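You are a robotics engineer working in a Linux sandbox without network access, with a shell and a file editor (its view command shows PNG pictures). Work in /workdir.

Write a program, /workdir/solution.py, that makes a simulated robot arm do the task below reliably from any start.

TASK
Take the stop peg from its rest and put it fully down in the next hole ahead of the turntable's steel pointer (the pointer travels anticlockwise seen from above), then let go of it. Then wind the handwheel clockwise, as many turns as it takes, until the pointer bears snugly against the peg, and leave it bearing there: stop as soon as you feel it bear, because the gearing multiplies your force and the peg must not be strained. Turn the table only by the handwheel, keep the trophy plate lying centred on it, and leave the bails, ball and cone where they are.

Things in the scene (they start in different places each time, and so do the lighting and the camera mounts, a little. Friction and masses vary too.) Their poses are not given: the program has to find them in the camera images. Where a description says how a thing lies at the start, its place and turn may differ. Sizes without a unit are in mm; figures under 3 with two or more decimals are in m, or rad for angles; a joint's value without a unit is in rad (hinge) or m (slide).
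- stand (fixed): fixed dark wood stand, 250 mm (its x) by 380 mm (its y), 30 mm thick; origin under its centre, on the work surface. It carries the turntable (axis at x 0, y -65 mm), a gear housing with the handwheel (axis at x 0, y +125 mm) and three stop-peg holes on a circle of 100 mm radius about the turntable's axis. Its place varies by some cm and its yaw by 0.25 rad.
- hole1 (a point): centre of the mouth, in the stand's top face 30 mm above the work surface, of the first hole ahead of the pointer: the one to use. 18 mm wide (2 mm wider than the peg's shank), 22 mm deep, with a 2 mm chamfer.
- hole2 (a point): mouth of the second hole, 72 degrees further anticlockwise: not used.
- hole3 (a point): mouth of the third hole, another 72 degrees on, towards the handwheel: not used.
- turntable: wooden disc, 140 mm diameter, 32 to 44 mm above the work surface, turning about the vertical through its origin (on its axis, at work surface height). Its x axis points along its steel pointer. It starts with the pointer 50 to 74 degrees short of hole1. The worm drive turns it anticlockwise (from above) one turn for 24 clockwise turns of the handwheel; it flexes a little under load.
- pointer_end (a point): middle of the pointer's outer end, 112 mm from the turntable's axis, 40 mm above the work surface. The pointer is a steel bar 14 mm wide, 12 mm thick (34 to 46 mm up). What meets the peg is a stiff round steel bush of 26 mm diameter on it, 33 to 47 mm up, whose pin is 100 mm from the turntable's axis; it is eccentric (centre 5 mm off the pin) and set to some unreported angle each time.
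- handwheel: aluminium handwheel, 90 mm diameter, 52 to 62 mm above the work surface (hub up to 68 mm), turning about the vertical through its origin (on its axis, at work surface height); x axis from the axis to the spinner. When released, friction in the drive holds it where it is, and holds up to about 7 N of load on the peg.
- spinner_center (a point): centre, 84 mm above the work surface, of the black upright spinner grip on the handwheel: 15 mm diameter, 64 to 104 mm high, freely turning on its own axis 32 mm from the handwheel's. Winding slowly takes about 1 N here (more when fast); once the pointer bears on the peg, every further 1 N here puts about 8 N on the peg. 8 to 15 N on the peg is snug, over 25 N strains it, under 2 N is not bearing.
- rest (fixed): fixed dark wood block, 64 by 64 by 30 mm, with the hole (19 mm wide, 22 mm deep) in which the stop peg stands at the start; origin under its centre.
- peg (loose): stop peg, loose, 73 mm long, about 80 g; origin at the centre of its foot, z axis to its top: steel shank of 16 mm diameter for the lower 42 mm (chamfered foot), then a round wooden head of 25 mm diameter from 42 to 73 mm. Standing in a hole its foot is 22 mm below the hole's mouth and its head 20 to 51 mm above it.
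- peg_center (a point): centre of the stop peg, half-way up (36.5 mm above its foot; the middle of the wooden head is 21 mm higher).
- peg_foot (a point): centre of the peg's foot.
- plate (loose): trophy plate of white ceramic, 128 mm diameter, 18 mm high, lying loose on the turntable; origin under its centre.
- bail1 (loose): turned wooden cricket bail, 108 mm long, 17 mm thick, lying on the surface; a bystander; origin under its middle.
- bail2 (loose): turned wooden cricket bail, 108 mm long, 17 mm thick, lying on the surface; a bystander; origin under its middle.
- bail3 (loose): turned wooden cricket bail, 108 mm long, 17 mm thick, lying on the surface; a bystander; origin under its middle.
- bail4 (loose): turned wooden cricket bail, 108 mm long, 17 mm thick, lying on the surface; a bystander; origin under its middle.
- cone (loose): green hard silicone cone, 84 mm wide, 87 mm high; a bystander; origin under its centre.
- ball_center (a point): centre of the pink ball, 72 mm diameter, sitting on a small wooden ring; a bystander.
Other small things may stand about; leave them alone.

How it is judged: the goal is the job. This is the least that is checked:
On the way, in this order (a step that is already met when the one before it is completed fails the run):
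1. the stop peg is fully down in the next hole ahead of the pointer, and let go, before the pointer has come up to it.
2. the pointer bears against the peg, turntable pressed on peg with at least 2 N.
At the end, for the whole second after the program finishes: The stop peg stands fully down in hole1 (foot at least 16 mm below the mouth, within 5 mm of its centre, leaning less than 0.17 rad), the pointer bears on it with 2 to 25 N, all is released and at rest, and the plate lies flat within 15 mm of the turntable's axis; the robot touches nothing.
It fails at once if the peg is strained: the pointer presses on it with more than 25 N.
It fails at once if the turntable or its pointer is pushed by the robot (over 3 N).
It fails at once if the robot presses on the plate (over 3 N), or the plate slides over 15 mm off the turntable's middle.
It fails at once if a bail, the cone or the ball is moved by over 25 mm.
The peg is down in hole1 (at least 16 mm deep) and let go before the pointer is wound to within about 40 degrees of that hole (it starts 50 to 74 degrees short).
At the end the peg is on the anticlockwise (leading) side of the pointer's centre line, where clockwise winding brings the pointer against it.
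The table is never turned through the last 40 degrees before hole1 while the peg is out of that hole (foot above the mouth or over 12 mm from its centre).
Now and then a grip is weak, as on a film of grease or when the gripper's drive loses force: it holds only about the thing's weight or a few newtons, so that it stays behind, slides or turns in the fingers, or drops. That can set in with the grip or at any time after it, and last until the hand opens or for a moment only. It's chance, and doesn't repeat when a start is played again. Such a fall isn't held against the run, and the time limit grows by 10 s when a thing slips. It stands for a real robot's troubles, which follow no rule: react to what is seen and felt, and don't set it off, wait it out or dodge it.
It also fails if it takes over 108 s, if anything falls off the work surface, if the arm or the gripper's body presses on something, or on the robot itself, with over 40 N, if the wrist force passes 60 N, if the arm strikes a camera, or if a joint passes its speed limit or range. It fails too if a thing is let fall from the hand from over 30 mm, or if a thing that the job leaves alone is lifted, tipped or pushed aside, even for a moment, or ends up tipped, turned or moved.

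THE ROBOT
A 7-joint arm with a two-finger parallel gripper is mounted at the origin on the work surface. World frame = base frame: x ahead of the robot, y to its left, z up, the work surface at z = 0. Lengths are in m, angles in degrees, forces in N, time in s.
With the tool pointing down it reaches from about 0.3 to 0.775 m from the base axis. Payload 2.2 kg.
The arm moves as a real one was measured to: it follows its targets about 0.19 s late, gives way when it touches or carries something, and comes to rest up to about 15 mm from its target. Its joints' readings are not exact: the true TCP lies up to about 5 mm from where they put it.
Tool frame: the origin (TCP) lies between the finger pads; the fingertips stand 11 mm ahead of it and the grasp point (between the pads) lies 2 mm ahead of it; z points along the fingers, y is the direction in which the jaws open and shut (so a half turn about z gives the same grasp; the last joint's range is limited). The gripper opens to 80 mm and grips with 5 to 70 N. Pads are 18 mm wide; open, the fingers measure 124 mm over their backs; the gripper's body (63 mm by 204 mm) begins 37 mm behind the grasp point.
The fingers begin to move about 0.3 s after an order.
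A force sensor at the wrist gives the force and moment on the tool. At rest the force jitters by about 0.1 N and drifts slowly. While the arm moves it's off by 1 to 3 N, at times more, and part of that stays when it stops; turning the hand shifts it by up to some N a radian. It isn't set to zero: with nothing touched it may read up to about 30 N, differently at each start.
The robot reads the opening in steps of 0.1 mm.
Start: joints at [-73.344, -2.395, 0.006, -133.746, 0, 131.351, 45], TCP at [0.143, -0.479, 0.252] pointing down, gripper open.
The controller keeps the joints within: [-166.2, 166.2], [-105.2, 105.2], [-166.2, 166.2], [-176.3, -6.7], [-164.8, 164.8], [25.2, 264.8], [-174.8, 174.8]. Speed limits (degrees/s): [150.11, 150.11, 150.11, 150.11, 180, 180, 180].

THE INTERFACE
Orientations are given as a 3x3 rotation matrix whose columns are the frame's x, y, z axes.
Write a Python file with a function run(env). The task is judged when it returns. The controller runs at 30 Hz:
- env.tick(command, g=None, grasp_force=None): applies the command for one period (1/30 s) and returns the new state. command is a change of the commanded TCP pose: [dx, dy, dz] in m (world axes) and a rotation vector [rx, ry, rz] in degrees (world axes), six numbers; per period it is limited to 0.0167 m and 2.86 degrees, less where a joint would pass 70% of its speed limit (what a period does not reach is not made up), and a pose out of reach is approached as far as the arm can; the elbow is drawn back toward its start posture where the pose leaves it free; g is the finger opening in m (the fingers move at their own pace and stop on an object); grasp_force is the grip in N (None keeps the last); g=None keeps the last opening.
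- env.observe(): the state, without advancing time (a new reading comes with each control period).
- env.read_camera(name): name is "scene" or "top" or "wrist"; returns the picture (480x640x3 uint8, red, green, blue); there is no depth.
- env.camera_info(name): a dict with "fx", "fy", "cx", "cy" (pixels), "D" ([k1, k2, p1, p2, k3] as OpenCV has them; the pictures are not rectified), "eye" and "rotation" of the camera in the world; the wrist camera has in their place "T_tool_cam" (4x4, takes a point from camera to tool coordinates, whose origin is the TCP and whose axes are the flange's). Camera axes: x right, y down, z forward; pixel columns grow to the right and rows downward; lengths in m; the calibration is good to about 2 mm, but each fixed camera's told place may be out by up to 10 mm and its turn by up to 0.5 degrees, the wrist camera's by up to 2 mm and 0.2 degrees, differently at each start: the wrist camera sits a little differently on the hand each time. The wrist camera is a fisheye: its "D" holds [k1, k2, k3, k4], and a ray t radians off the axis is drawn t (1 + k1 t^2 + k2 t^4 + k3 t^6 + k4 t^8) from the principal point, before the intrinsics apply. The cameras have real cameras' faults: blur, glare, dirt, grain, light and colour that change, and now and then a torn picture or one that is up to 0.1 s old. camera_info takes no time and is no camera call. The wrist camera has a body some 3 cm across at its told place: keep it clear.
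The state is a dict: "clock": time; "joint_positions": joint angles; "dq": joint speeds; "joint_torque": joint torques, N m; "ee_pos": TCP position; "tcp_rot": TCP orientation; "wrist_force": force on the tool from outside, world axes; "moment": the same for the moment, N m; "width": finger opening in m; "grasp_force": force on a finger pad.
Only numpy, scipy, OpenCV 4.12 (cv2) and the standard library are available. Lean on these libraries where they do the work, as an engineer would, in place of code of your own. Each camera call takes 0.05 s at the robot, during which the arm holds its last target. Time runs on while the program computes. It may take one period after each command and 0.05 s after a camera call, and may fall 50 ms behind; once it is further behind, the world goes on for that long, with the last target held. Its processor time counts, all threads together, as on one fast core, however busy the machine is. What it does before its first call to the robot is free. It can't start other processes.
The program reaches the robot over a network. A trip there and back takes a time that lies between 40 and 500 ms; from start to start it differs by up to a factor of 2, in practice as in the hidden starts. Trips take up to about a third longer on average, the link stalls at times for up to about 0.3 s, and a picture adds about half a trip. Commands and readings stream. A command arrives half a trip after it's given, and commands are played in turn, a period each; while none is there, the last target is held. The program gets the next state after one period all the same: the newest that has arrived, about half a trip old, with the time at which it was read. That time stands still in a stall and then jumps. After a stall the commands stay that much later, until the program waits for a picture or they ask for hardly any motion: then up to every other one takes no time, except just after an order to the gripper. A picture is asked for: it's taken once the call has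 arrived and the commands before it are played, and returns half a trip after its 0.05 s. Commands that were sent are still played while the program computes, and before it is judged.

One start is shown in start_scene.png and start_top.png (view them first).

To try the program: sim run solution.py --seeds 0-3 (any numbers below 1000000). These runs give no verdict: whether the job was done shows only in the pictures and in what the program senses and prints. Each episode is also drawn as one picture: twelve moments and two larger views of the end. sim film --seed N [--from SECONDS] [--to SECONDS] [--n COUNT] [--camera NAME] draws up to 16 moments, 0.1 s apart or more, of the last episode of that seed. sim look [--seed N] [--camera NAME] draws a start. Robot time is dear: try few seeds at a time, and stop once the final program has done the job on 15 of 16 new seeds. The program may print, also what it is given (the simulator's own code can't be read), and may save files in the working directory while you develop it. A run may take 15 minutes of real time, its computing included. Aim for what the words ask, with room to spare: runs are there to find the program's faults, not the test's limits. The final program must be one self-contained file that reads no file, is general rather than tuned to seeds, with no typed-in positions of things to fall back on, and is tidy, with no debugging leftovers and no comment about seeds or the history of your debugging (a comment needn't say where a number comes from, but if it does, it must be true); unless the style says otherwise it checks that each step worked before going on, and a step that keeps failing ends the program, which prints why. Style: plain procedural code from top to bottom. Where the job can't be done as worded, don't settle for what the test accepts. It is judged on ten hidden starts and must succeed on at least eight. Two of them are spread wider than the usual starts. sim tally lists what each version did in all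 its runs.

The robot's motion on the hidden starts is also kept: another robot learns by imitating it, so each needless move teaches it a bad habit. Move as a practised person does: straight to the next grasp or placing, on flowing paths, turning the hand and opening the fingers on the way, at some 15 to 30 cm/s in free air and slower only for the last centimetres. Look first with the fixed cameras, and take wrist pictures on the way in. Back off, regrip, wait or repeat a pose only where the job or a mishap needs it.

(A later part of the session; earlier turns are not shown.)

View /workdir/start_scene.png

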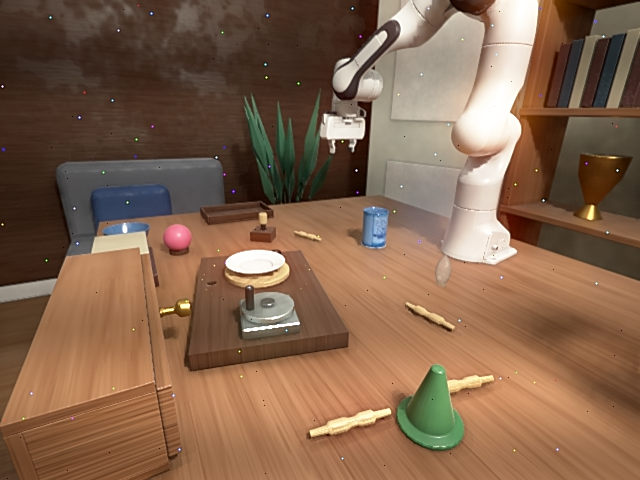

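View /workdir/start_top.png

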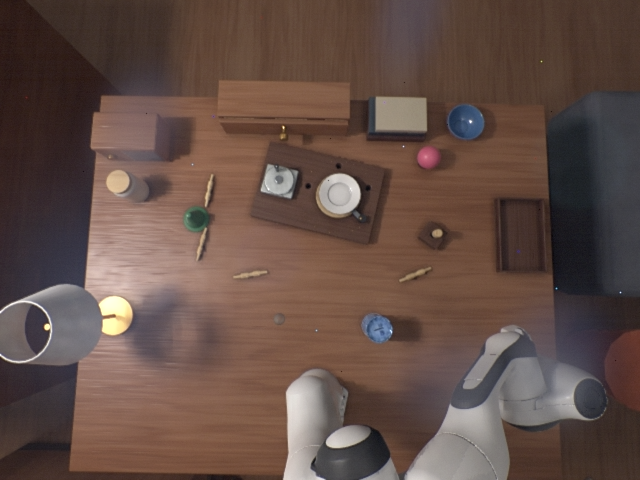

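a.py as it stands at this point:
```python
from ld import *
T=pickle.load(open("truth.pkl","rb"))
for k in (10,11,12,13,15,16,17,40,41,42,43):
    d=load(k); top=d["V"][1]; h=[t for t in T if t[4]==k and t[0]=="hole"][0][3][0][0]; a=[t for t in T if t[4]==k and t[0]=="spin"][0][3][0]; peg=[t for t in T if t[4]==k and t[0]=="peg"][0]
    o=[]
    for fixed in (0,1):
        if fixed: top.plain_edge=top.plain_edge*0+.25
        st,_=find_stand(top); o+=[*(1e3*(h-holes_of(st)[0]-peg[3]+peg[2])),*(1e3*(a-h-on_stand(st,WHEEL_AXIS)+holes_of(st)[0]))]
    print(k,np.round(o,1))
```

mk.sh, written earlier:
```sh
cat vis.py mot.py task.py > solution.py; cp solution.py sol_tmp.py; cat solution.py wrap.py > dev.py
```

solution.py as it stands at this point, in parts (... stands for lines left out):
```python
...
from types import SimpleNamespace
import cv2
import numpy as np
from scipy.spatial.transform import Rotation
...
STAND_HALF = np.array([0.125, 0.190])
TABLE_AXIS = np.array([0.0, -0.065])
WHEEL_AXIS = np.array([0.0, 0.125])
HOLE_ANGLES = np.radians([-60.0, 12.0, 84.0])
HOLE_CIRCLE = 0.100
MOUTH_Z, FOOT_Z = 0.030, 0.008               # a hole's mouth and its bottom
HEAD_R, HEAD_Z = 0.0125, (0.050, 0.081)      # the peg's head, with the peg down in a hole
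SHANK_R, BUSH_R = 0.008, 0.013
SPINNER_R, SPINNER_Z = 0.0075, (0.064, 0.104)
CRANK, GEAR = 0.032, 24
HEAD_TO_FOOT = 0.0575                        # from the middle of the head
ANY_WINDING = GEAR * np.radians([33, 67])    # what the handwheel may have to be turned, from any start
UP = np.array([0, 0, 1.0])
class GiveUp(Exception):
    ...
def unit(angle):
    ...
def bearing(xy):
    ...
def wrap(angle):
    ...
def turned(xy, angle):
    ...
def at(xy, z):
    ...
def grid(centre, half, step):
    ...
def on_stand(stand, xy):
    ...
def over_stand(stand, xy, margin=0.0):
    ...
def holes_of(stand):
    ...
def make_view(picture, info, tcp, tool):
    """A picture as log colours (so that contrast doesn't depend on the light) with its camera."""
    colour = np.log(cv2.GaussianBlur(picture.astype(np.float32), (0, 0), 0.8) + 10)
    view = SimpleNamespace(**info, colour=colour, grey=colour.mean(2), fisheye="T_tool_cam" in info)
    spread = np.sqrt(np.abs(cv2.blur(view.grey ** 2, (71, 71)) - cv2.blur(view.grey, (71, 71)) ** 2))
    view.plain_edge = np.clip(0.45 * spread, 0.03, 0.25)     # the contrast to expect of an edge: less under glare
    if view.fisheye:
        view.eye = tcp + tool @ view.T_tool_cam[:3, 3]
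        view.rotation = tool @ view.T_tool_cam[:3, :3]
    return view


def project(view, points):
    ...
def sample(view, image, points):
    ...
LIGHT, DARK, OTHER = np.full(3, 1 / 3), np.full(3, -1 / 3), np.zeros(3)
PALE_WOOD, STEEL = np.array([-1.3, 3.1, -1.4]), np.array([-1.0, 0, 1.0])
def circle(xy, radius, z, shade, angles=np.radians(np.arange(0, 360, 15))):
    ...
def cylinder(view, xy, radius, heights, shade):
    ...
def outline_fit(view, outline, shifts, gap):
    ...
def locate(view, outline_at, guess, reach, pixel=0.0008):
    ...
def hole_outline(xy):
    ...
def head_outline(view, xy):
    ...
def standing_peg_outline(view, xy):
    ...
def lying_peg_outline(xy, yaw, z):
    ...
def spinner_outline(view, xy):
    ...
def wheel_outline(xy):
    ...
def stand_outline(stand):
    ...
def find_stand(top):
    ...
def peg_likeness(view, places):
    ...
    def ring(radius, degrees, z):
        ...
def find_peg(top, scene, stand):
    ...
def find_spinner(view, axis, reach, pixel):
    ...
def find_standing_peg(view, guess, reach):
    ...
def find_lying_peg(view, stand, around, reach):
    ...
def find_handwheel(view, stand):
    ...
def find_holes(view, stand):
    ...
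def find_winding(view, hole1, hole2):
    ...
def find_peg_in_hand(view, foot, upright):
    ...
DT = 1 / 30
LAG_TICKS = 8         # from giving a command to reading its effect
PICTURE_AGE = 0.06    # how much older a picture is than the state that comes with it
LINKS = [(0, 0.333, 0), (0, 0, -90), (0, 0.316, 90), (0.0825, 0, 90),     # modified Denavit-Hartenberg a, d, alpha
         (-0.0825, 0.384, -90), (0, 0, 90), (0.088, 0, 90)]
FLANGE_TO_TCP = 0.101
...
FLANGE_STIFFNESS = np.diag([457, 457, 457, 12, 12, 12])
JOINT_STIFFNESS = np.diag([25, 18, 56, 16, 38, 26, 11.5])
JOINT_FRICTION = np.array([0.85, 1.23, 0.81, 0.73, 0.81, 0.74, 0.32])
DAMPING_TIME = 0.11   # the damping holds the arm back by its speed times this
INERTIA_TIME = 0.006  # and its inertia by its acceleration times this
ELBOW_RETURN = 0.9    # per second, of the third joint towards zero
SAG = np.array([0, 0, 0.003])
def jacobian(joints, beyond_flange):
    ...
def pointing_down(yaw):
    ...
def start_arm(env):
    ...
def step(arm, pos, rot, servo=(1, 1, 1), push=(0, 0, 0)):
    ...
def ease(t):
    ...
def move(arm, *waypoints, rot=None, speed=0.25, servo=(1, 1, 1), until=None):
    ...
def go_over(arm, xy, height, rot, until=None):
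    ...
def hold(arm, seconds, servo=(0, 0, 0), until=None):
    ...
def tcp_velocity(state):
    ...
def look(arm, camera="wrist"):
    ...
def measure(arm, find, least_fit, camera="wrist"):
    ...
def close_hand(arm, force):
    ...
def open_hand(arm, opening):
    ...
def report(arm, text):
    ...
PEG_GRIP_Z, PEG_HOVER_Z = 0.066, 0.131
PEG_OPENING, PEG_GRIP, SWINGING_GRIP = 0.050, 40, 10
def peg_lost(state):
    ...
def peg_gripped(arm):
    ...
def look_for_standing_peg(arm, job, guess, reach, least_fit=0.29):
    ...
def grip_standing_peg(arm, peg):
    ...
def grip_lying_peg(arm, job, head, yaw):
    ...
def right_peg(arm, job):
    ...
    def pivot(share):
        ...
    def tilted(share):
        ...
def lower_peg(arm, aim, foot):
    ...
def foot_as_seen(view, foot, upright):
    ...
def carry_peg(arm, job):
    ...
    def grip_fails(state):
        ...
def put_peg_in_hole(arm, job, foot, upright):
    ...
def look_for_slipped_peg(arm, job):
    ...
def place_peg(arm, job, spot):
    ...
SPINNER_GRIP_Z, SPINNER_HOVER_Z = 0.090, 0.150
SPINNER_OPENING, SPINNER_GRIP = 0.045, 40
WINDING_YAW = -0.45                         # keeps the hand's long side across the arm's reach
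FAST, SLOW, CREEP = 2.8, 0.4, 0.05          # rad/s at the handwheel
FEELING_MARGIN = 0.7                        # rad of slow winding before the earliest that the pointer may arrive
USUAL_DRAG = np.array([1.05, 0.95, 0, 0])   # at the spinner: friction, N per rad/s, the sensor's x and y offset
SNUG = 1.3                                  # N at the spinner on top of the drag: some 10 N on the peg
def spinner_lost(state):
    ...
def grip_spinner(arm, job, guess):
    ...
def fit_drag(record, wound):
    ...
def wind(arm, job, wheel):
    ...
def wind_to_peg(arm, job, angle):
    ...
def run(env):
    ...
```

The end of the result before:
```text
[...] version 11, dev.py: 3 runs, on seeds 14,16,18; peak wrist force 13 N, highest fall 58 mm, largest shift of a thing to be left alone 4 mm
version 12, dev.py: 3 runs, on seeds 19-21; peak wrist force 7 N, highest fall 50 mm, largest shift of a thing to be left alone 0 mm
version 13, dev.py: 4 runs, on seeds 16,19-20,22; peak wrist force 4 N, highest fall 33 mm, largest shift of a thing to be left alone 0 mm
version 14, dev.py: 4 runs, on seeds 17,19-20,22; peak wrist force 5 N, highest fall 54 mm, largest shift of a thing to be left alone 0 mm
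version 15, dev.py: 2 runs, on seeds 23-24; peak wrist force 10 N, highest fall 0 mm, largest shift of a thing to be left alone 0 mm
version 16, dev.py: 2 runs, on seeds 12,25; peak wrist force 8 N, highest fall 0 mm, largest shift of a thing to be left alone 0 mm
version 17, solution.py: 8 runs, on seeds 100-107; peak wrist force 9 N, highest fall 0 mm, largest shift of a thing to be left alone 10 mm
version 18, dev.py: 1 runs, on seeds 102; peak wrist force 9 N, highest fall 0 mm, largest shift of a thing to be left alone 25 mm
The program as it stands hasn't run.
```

```bash
cd /workdir && python - <<'E'
s=open('vis.py').read()
old=s[s.index("    spread = np.sqrt"):s.index("    return view\n")]
new='''    view.plain_edge = np.full_like(view.grey, 0.25)     # the contrast to expect of an edge
    if view.fisheye:
        view.eye = tcp + tool @ view.T_tool_cam[:3, 3]
        view.rotation = tool @ view.T_tool_cam[:3, :3]
        spread = np.sqrt(np.abs(cv2.blur(view.grey ** 2, (71, 71)) - cv2.blur(view.grey, (71, 71)) ** 2))
        view.plain_edge = np.clip(0.45 * spread, 0.03, view.plain_edge)     # less where glare veils the picture
'''
open('vis.py','w').write(s.replace(old,new))
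E
sh mk.sh; awk 'length>120' solution.py; python a.py; python st.py 2>&1 | head -40; sim run solution.py --seeds 102
```

```text
10 [-2.2  5.2  4.  -1.  -2.2  5.2  4.  -1. ]
11 [-5.  -2.4  6.2 -2.6 -5.  -2.4  6.2 -2.6]
12 [ 0.7  1.6  1.  -3.   0.7  1.6  1.  -3. ]
13 [ 0.7  2.4  3.  -2.8  0.7  2.4  3.  -2.8]
15 [-0.6  6.1  2.4 -2.6 -0.6  6.1  2.4 -2.6]
16 [ 2.1  1.4  2.4 -4.6  2.1  1.4  2.4 -4.6]
17 [-0.3 -1.4 -5.2 -5.2 -0.3 -1.4 -5.2 -5.2]
40 [ 0.4  5.6  5.4 -2.2  0.4  5.6  5.4 -2.2]
41 [-3.4 -0.3  2.8 -5.  -3.4 -0.3  2.8 -5. ]
42 [-4.6  1.1 -3.4 -5.8 -4.6  1.1 -3.4 -5.8]
43 [ 7.1  1.1  8.6 -1.4  7.1  1.1  8.6 -1.4]
0 peg
[[0.45 0.   1.08 0.2  0.28 0.6  0.   0.4  0.2  0.28 0.4  0.2  0.2  0.6  0.4  0.28 0.   0.2  0.   0.  ]
 [0.6  0.49 0.51 0.58 0.65 0.57 0.68 0.61 0.53 0.65 0.61 0.61 0.54 0.48 0.61 0.59 0.61 0.57 0.61 0.59]
 [0.15 0.14 0.17 0.17 0.17 0.19 0.22 0.26 0.19 0.14 0.23 0.19 0.15 0.11 0.17 0.16 0.14 0.11 0.24 0.14]]
0 hole
[[ 0.    0.1   0.2   0.    0.    0.1   0.    0.1   0.1   0.    0.1   0.    0.    0.    0.    0.1   0.  ]
 [ 0.74  0.74  0.72  0.8   0.79  0.78  0.81  0.79  0.71  0.77  0.81  0.77  0.76  0.76  0.79  0.79  0.81]
 [ 0.   -0.    0.17 -0.09  0.   -0.06  0.   -0.13 -0.01  0.    0.05  0.    0.    0.    0.   -0.    0.11]
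 [ 0.6   0.65  0.58  0.57  0.36  0.35  0.6   0.16  0.79  0.45  0.3   0.33  0.62  0.28  0.44  0.4   0.66]
 [ 1.6   0.8   1.2   2.   -0.4   1.2   2.4  -4.8   0.8   2.4  -8.4  -3.6  -5.2   3.6   2.8   2.8   2.  ]
 [ 0.62  0.6   0.61  0.64  0.59  0.58  0.64  0.57  0.66  0.73  0.6   0.63  0.63  0.57  0.61  0.62  0.58]
 [ 0.13  0.19  0.2   0.13  0.1   0.14  0.12  0.06  0.06  0.1   0.17  0.09  0.09  0.19  0.1   0.13  0.12]]
0 spin
[[0.39 0.17 0.15 0.18 1.06 0.25 0.02 0.   0.02 0.   0.18]
 [0.44 0.59 0.45 0.48 0.4  0.52 0.54 0.45 0.53 0.5  0.42]
 [0.   0.   0.2  0.   0.   0.   0.2  0.   0.2  0.   0.  ]]
2 peg
[[0.4  0.45 1.61 0.72 0.72 1.81 0.4  0.   0.   1.02 0.89 0.6  0.4  1.6  1.   0.   0.28 0.72 0.85 0.2 ]
 [0.43 0.35 0.39 0.42 0.49 0.4  0.53 0.44 0.45 0.45 0.54 0.5  0.3  0.31 0.44 0.37 0.46 0.41 0.47 0.48]
 [0.16 0.24 0.17 0.19 0.11 0.21 0.18 0.23 0.2  0.18 0.2  0.26 0.15 0.27 0.31 0.2  0.21 0.2  0.26 0.19]]
2 hole
[[ 0.28  0.2   0.28  0.14  0.22  0.28  0.28  0.14  0.22  0.36  0.    0.14  0.58  0.28  0.22  0.45  0.28]
 [ 0.57  0.67  0.54  0.75  0.7   0.67  0.76  0.75  0.67  0.61  0.74  0.53  0.59  0.66  0.68  0.7   0.79]
 [ 0.08 -0.11  0.17 -0.15 -0.16 -0.06 -0.12 -0.12 -0.31 -0.05  0.05 -0.14 -0.18  0.22 -0.18  0.17  0.04]
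 [ 0.58  0.72  0.68  0.6   0.35  0.55  0.55  0.28  0.93  0.42  0.32  0.65  0.72  0.3   0.68  0.25  0.76]
 [ 1.6   0.8   1.2   2.   -0.8   1.2   2.4  -4.4   0.8   2.4  -8.8  -3.6  -4.4   3.2   2.8   2.8   2.4 ]
 [ 0.58  0.55  0.58  0.6   0.57  0.56  0.61  0.53  0.64  0.71  0.55  0.6   0.6   0.56  0.6   0.6   0.57]
 [ 0.18  0.25  0.22  0.18  0.15  0.18  0.14  0.17  0.13  0.17  0.23  0.16  0.19  0.2   0.16  0.14  0.13]]
2 spin
[[0.   0.15 0.5  0.65 0.35 0.27 0.   0.   0.04 0.18 0.23]
 [0.43 0.59 0.44 0.46 0.39 0.5  0.48 0.44 0.53 0.44 0.45]
 [0.   0.2  1.02 0.2  0.   0.2  0.   0.   0.28 0.   0.2 ]]
6 peg
[[0.   0.82 1.13 0.89 1.46 0.57 0.45 0.82 0.28 0.57 0.6  0.72 1.61 1.   0.89 1.97 0.63 0.8  0.2  1.26]
 [0.31 0.29 0.27 0.32 0.35 0.39 0.52 0.39 0.43 0.4  0.41 0.35 0.32 0.21 0.36 0.24 0.34 0.35 0.41 0.37]
 [0.16 0.32 0.14 0.35 0.2  0.22 0.31 0.18 0.2  0.18 0.21 0.22 0.22 0.23 0.15 0.2  0.11 0.25 0.22 0.22]]
6 hole
[[ 0.22  0.78  0.5   0.2   0.57  0.22  0.2   0.22  0.41  1.27  0.57  1.7   0.85  0.6   0.45  0.41  0.1 ]
 [ 0.53  0.47  0.62  0.56  0.57  0.61  0.66  0.59  0.5   0.49  0.67  0.6   0.5   0.59  0.6   0.63  0.77]
 [ 0.02 -0.11  0.08 -0.16 -0.28 -0.08 -0.11  0.    0.37 -0.23  0.14  0.09 -0.17  0.31  0.03 -0.1   0.48]
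seed 102: ran (33.11 s, 0.2 s of it while the program computed)
  peaks (forces smoothed over 0.04 s; joint_speed as a share of its limit): {'wrist_N': 8.46, 'joint_speed': 0.23}
  printed:
    6.7 s: the grip on the peg failed
    14.3 s: the peg is 22 mm down in the hole
    30.1 s: the pointer bears with about 11 N after 17.85 rad of winding (contact expected at 17.42 to 17.57)
    Done.
seed 102 drawn, picture: /workdir/pics/film_69_102.png
1 run
```

View /workdir/pics/film_69_102.png

```bash
cd /workdir && sim film --seed 102 --from 3.5 --to 11 --n 16
```

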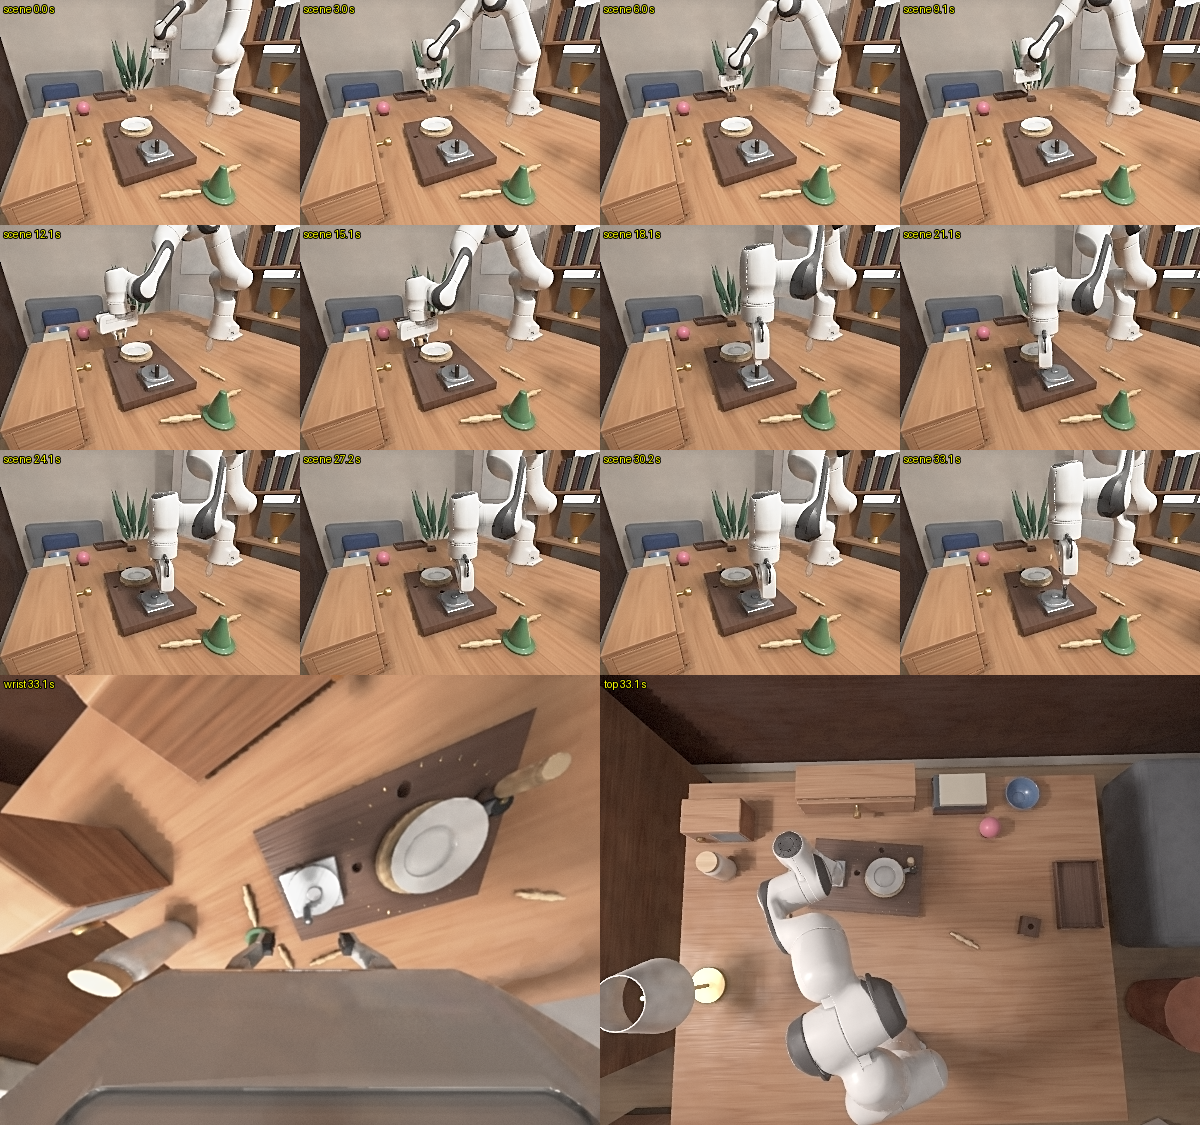

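```text
picture: /workdir/pics/part_3_102.png
```

View /workdir/pics/part_3_102.png

```bash
cd /workdir && sim run solution.py --seeds 200-207
```

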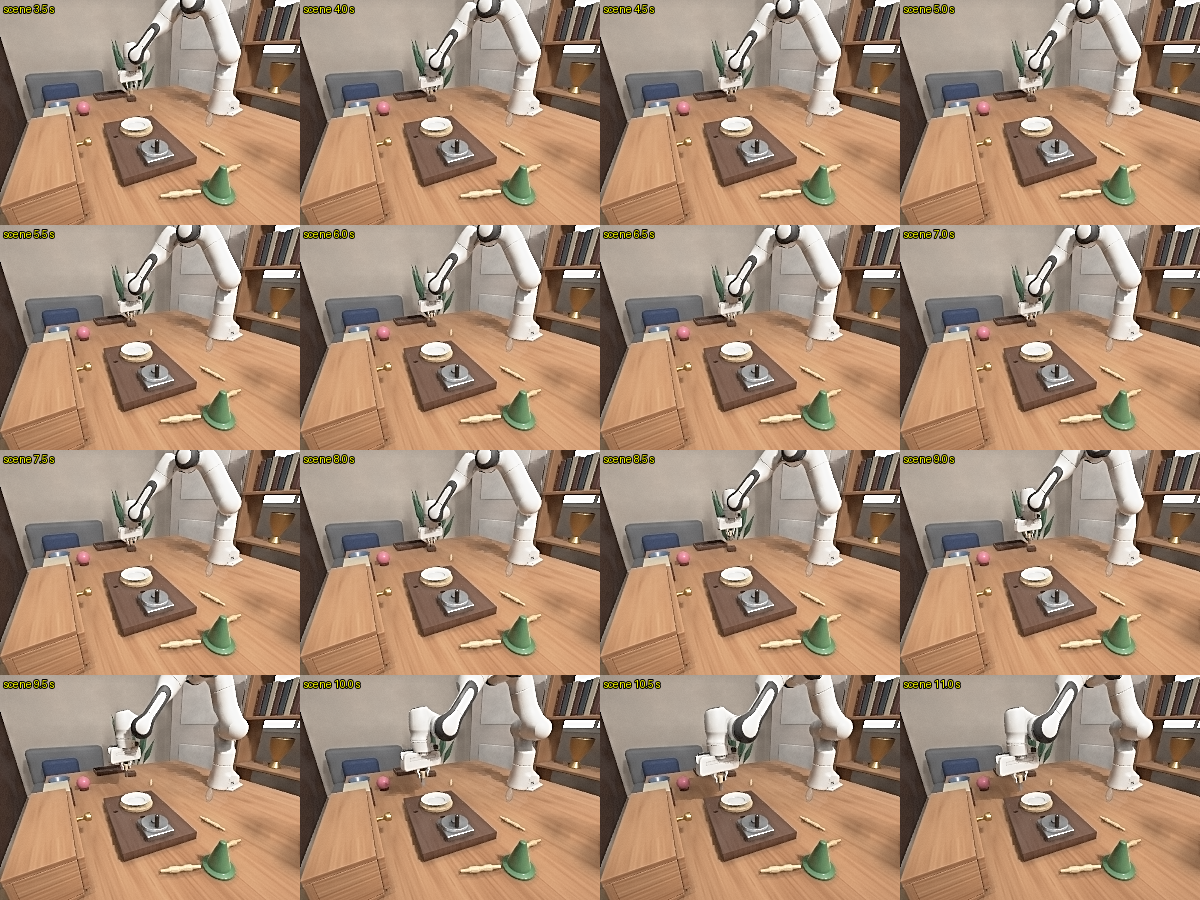

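```text
seed 200: ran (33.63 s, 0.25 s of it while the program computed)
  peaks (forces smoothed over 0.04 s; joint_speed as a share of its limit): {'wrist_N': 8.05, 'joint_speed': 0.25}
  printed:
    10.5 s: the peg is 22 mm down in the hole
    30.3 s: the pointer bears with about 11 N after 27.01 rad of winding (contact expected at 26.11 to 26.72)
    Done.
seed 201: ran (31.17 s, 0.16 s of it while the program computed)
  peaks (forces smoothed over 0.04 s; joint_speed as a share of its limit): {'wrist_N': 9.12, 'joint_speed': 0.28}
  printed:
    11.6 s: the peg is 23 mm down in the hole
    28.4 s: the pointer bears with about 10 N after 17.38 rad of winding (contact expected at 16.40 to 17.09)
    Done.
seed 202: ran (33.75 s, 0.4 s of it while the program computed)
  peaks (forces smoothed over 0.04 s; joint_speed as a share of its limit): {'wrist_N': 8.8, 'joint_speed': 0.25}
  printed:
    11.7 s: the peg is 22 mm down in the hole
    30.8 s: the pointer bears with about 11 N after 23.76 rad of winding (contact expected at 22.78 to 23.26)
    Done.
seed 203: ran (30.17 s, 0.17 s of it while the program computed)
  peaks (forces smoothed over 0.04 s; joint_speed as a share of its limit): {'wrist_N': 7.44, 'joint_speed': 0.28}
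  printed:
    10.8 s: the peg is 19 mm down in the hole
    27.2 s: the pointer bears with about 11 N after 18.56 rad of winding (contact expected at 18.16 to 18.57)
    Done.
seed 204: ran (32.48 s, 0.28 s of it while the program computed)
  peaks (forces smoothed over 0.04 s; joint_speed as a share of its limit): {'wrist_N': 8.35, 'joint_speed': 0.25}
  printed:
    12.2 s: the peg is 22 mm down in the hole
    29.4 s: the pointer bears with about 11 N after 21.82 rad of winding (contact expected at 21.35 to 21.53)
    Done.
seed 205: ran (32.96 s, 0.37 s of it while the program computed)
  peaks (forces smoothed over 0.04 s; joint_speed as a share of its limit): {'wrist_N': 8.68, 'joint_speed': 0.25}
  printed:
    11.0 s: the peg is 22 mm down in the hole
    30.1 s: the pointer bears with about 10 N after 22.44 rad of winding (contact expected at 21.33 to 21.82)
    Done.
seed 206: ran (32.96 s, 0.33 s of it while the program computed)
  peaks (forces smoothed over 0.04 s; joint_speed as a share of its limit): {'wrist_N': 8.02, 'joint_speed': 0.23}
  printed:
    11.6 s: the peg is 22 mm down in the hole
    30.1 s: the pointer bears with about 11 N after 24.63 rad of winding (contact expected at 24.06 to 24.48)
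    Done.
seed 207: ran (42.12 s, 0.33 s of it while the program computed)
  peaks (forces smoothed over 0.04 s; joint_speed as a share of its limit): {'wrist_N': 8.54, 'joint_speed': 0.23}
  printed:
    10.8 s: the peg is 22 mm down in the hole
    39.3 s: the pointer bears with about 10 N after 19.93 rad of winding (contact expected at 13.82 to 28.06)
    Done.
seed 200 drawn, picture: /workdir/pics/film_77_200.png
seed 201 drawn, picture: /workdir/pics/film_77_201.png
seed 202 drawn, picture: /workdir/pics/film_77_202.png
seed 203 drawn, picture: /workdir/pics/film_77_203.png
seed 204 drawn, picture: /workdir/pics/film_77_204.png
seed 205 drawn, picture: /workdir/pics/film_77_205.png
seed 206 drawn, picture: /workdir/pics/film_77_206.png
seed 207 drawn, picture: /workdir/pics/film_77_207.png
8 run
```

```bash
cd /workdir && sim run solution.py --seeds 208-215; sim tally | tail -3; ls pics/film_*_2??.png
```

```text
seed 208: ran (32.75 s, 0.42 s of it while the program computed)
  peaks (forces smoothed over 0.04 s; joint_speed as a share of its limit): {'wrist_N': 8.77, 'joint_speed': 0.22}
  printed:
    11.4 s: the peg is 22 mm down in the hole
    29.5 s: the pointer bears with about 10 N after 24.86 rad of winding (contact expected at 24.55 to 25.09)
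    Done.
seed 209: ran (32.06 s, 0.21 s of it while the program computed)
  peaks (forces smoothed over 0.04 s; joint_speed as a share of its limit): {'wrist_N': 8.47, 'joint_speed': 0.23}
  printed:
    11.4 s: the peg is 22 mm down in the hole
    29.1 s: the pointer bears with about 11 N after 24.07 rad of winding (contact expected at 23.80 to 24.14)
    Done.
seed 210: ran (29.92 s, 0.37 s of it while the program computed)
  peaks (forces smoothed over 0.04 s; joint_speed as a share of its limit): {'wrist_N': 7.95, 'joint_speed': 0.25}
  printed:
    10.9 s: the peg is 22 mm down in the hole
    27.0 s: the pointer bears with about 11 N after 17.81 rad of winding (contact expected at 17.16 to 17.61)
    Done.
seed 211: ran (32.82 s, 0.2 s of it while the program computed)
  peaks (forces smoothed over 0.04 s; joint_speed as a share of its limit): {'wrist_N': 8.59, 'joint_speed': 0.21}
  printed:
    11.7 s: the peg is 22 mm down in the hole
    30.0 s: the pointer bears with about 11 N after 24.81 rad of winding (contact expected at 24.14 to 24.64)
    Done.
seed 212: ran (29.99 s, 0.32 s of it while the program computed)
  peaks (forces smoothed over 0.04 s; joint_speed as a share of its limit): {'wrist_N': 8.57, 'joint_speed': 0.28}
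  printed:
    11.0 s: the peg is 22 mm down in the hole
    26.8 s: the pointer bears with about 11 N after 17.02 rad of winding (contact expected at 16.41 to 16.78)
    Done.
seed 213: ran (32.64 s, 0.33 s of it while the program computed)
  peaks (forces smoothed over 0.04 s; joint_speed as a share of its limit): {'wrist_N': 8.51, 'joint_speed': 0.22}
  printed:
    10.6 s: the peg is 22 mm down in the hole
    29.9 s: the pointer bears with about 11 N after 24.43 rad of winding (contact expected at 23.37 to 23.85)
    Done.
seed 214: ran (32.09 s, 0.38 s of it while the program computed)
  peaks (forces smoothed over 0.04 s; joint_speed as a share of its limit): {'wrist_N': 9.09, 'joint_speed': 0.39}
  printed:
    11.6 s: the peg is 23 mm down in the hole
    29.0 s: the pointer bears with about 11 N after 23.03 rad of winding (contact expected at 22.91 to 23.43)
    Done.
seed 215: ran (30.86 s, 0.19 s of it while the program computed)
  peaks (forces smoothed over 0.04 s; joint_speed as a share of its limit): {'wrist_N': 7.59, 'joint_speed': 0.25}
  printed:
    11.3 s: the peg is 26 mm down in the hole
    28.1 s: the pointer bears with about 10 N after 18.94 rad of winding (contact expected at 18.32 to 18.77)
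    Done.
seed 208 drawn, picture: /workdir/pics/film_85_208.png
seed 209 drawn, picture: /workdir/pics/film_85_209.png
seed 210 drawn, picture: /workdir/pics/film_85_210.png
seed 211 drawn, picture: /workdir/pics/film_85_211.png
seed 212 drawn, picture: /workdir/pics/film_85_212.png
seed 213 drawn, picture: /workdir/pics/film_85_213.png
seed 214 drawn, picture: /workdir/pics/film_85_214.png
seed 215 drawn, picture: /workdir/pics/film_85_215.png
8 run
version 17, solution.py: 8 runs, on seeds 100-107; peak wrist force 9 N, highest fall 0 mm, largest shift of a thing to be left alone 10 mm
version 18, dev.py: 1 runs, on seeds 102; peak wrist force 9 N, highest fall 0 mm, largest shift of a thing to be left alone 25 mm
version 19, solution.py as it stands: 17 runs, on seeds 102,200-215; peak wrist force 9 N, highest fall 0 mm, largest shift of a thing to be left alone 0 mm
pics/film_77_200.png
pics/film_77_201.png
pics/film_77_202.png
pics/film_77_203.png
pics/film_77_204.png
pics/film_77_205.png
pics/film_77_206.png
pics/film_77_207.png
pics/film_85_208.png
pics/film_85_209.png
pics/film_85_210.png
pics/film_85_211.png
pics/film_85_212.png
pics/film_85_213.png
pics/film_85_214.png
pics/film_85_215.png
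```

```bash
cd /workdir && python - <<'E'
import cv2,glob,numpy as np
F=sorted(glob.glob("pics/film_*_2??.png"),key=lambda f:f[-7:])
for n,(x0,x1,y0,y1) in dict(w=(0,600,675,975),t=(750,1050,770,970)).items():
    T=[]
    for f in F:
        im=cv2.resize(cv2.imread(f)[y0:y1,x0:x1],(480,240 if n=="w" else 320),interpolation=cv2.INTER_CUBIC); cv2.putText(im,f[-7:-4],(5,35),0,.7,(0,255,255),2); T.append(im)
    cv2.imwrite(f"pics/end_{n}.png",np.vstack([np.hstack(T[i:i+4]) for i in range(0,16,4)]))
E
grep -n -i "seed\|debug\|open(\|pickle" solution.py; wc -l solution.py; python -m pyflakes solution.py 2>&1 | head
```

View /workdir/pics/end_w.png

View /workdir/pics/end_t.png

```text
837 solution.py
```

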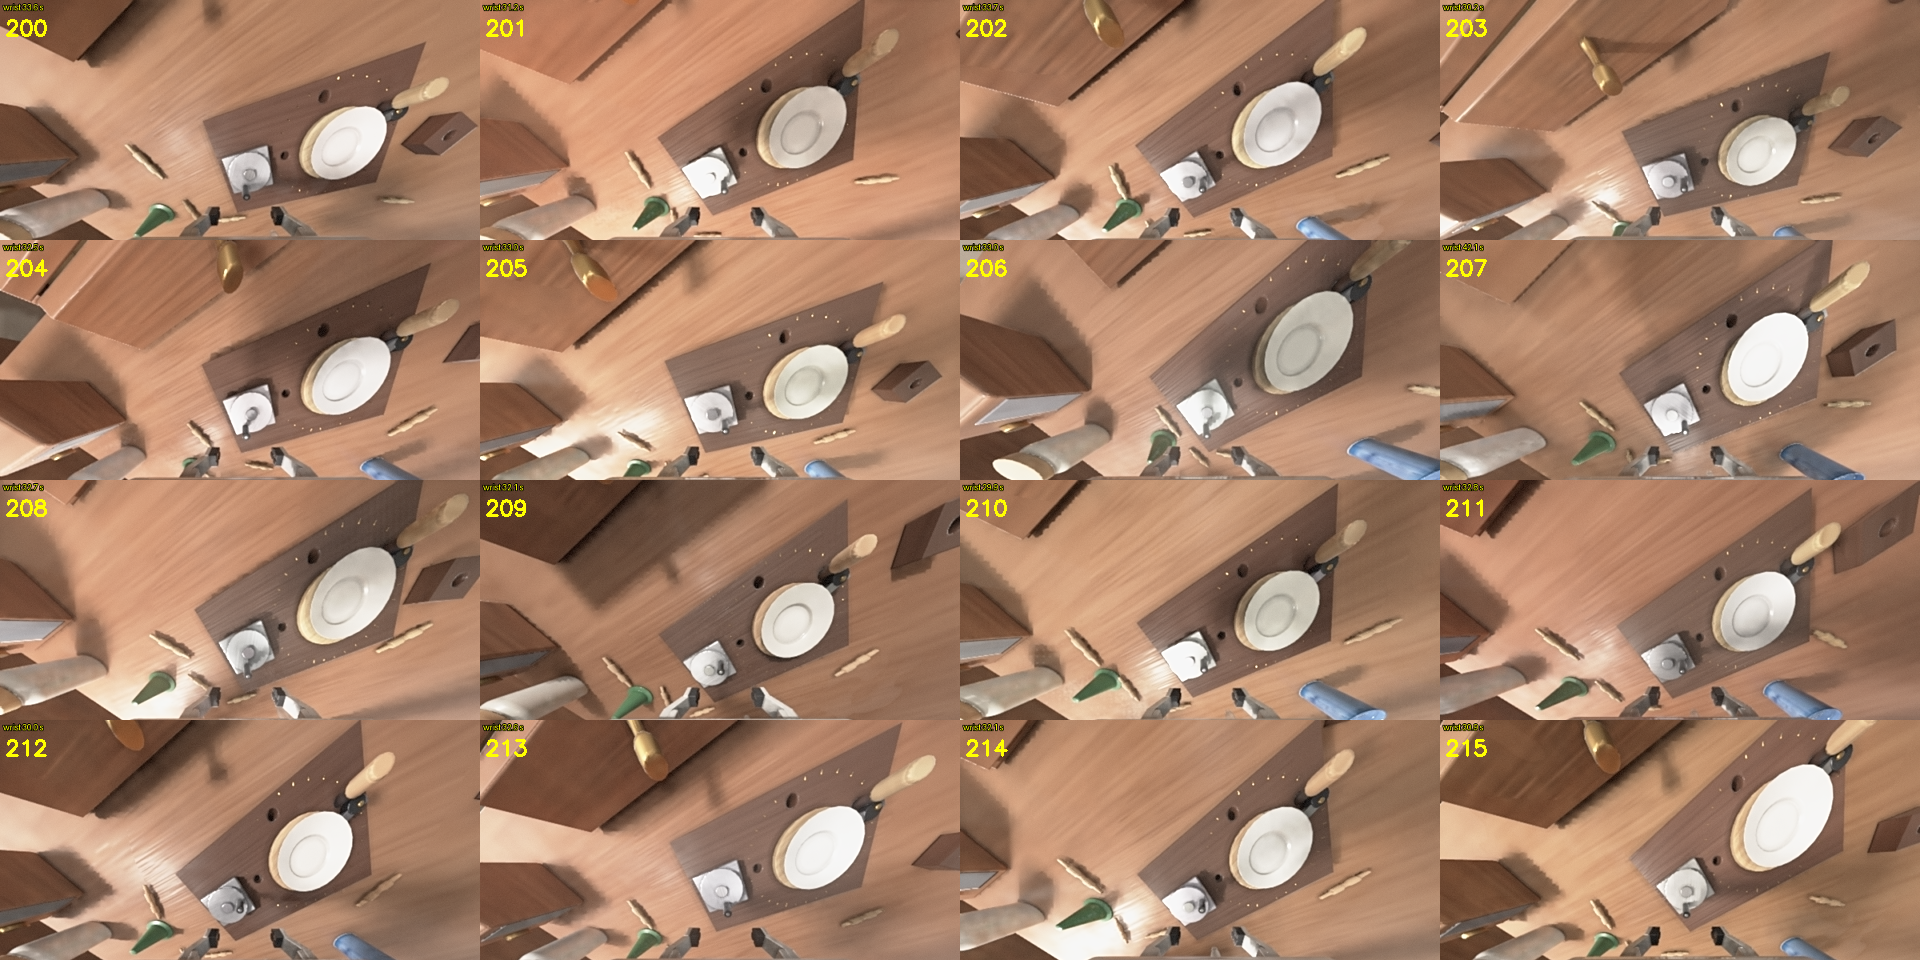

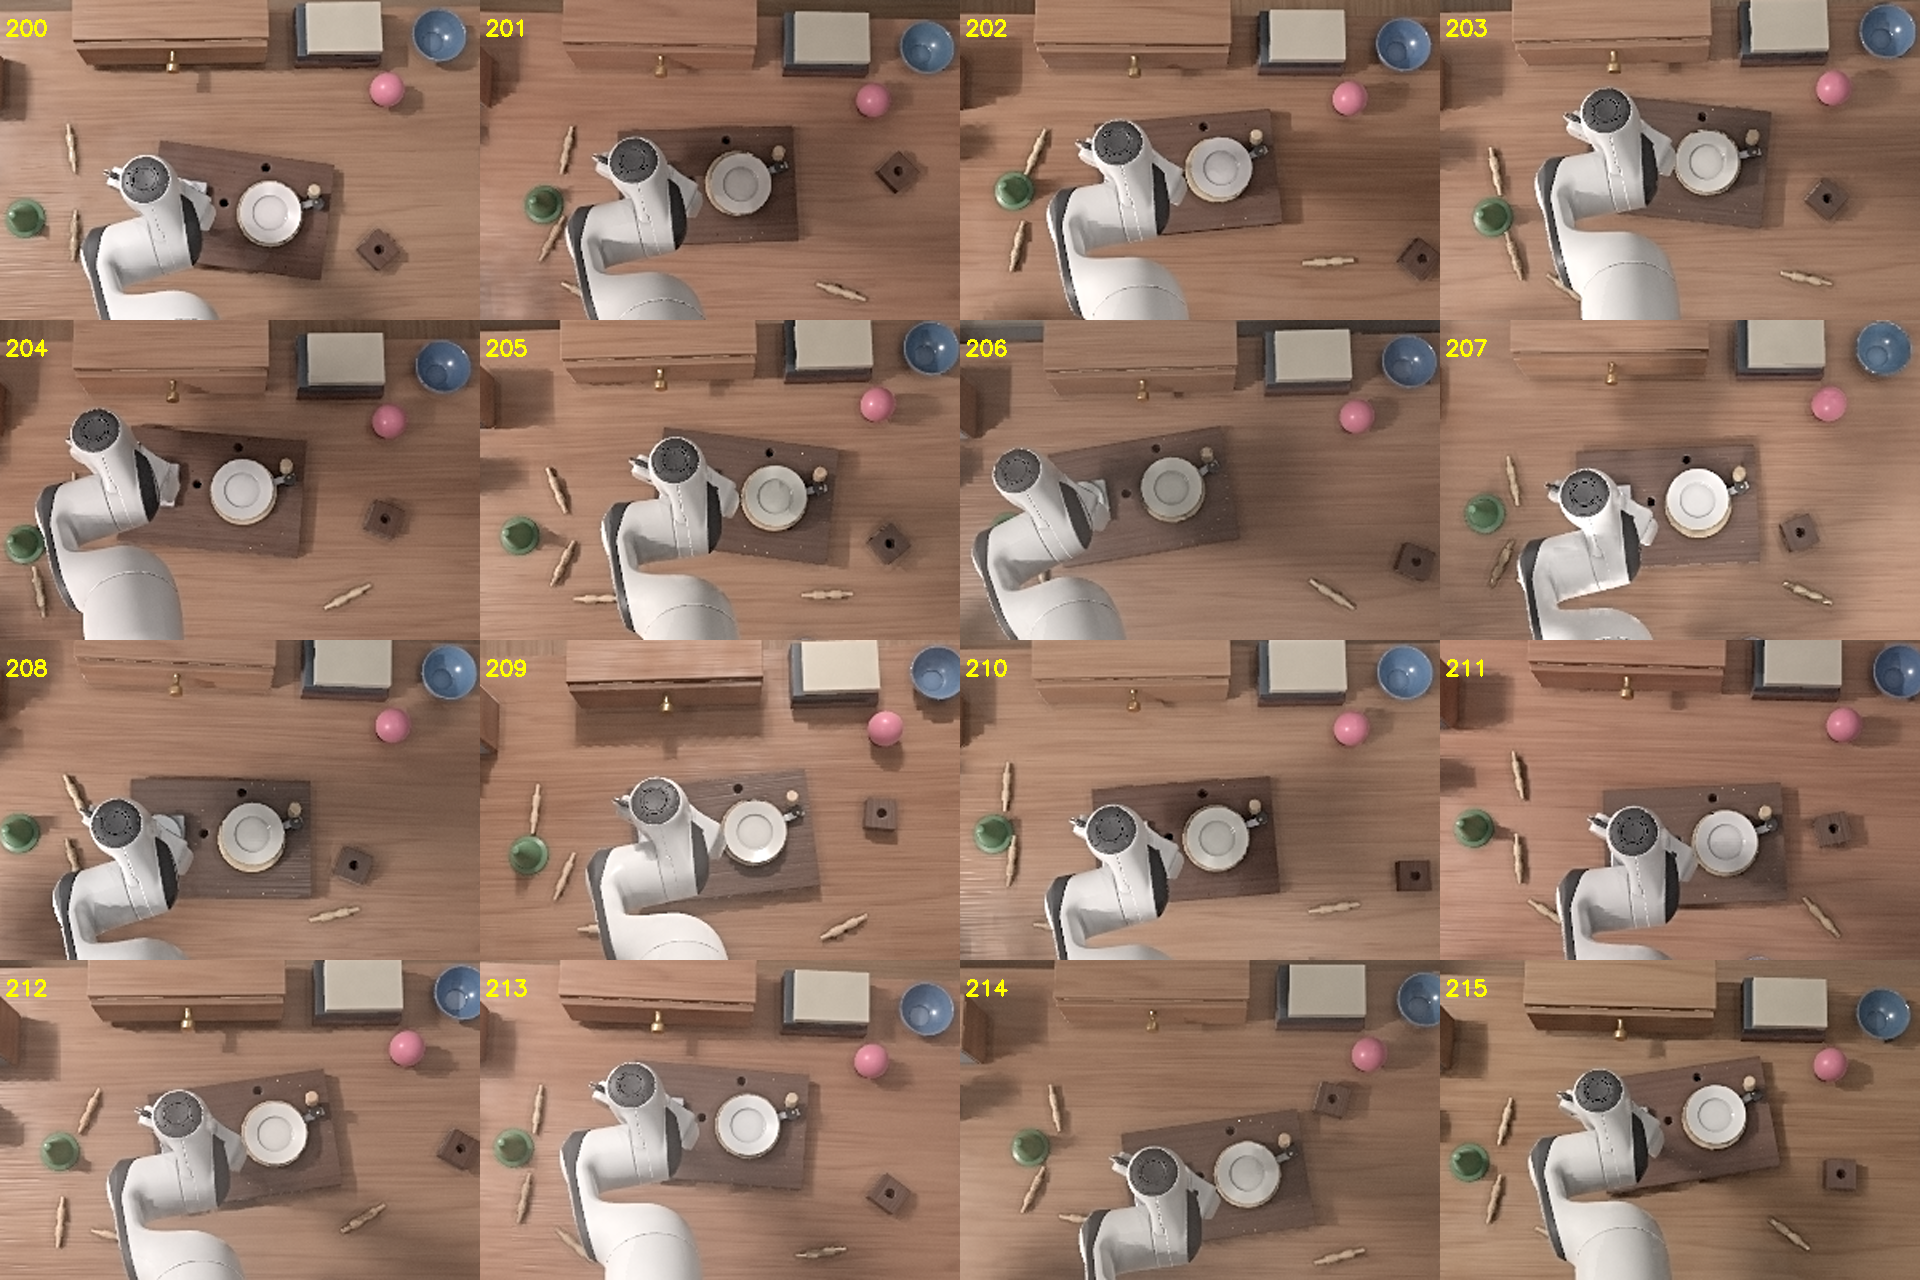

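```bash
cd /workdir && python - <<'E'
import cv2,numpy as np
T=[]
for f,(x,y) in (("pics/film_85_214.png",(445,768)),("pics/film_77_202.png",(458,758)),("pics/film_85_212.png",(490,775))):
    T.append(cv2.resize(cv2.imread(f)[y-45:y+45,x-45:x+45],None,fx=6,fy=6,interpolation=cv2.INTER_CUBIC))
cv2.imwrite("pics/z.png",(255*(np.hstack(T)/255)**.7).astype(np.uint8))
E
```

View /workdir/pics/z.png

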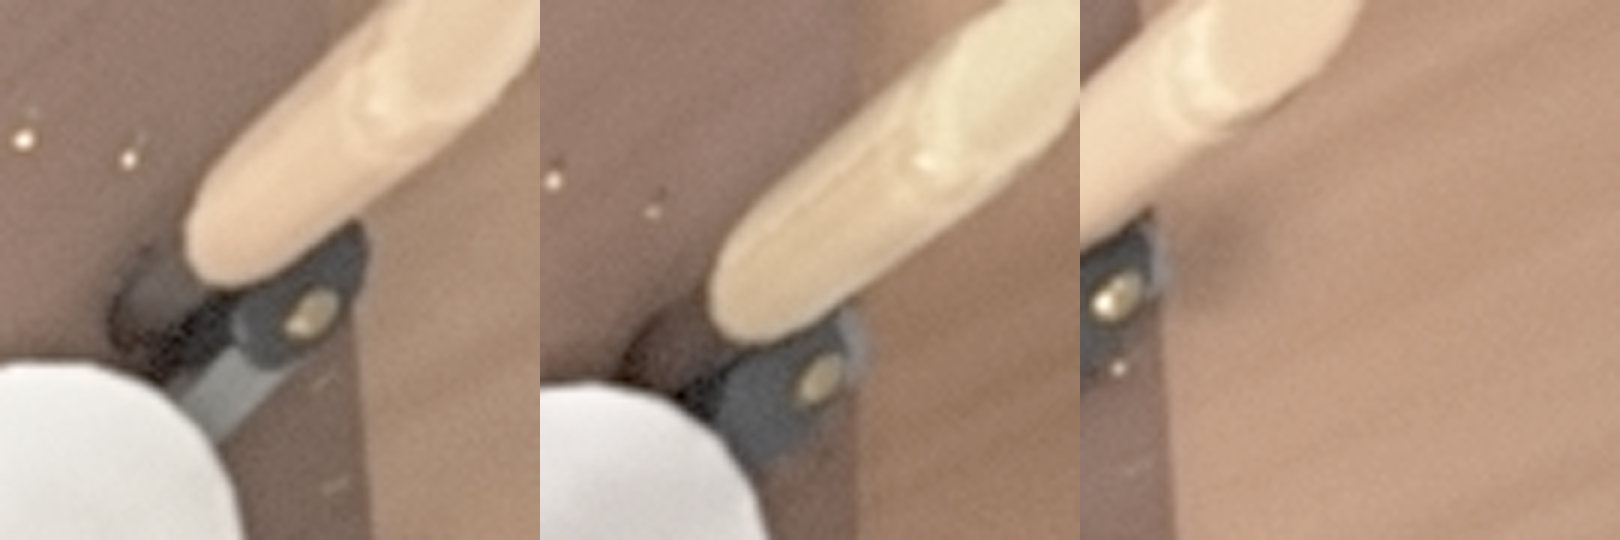

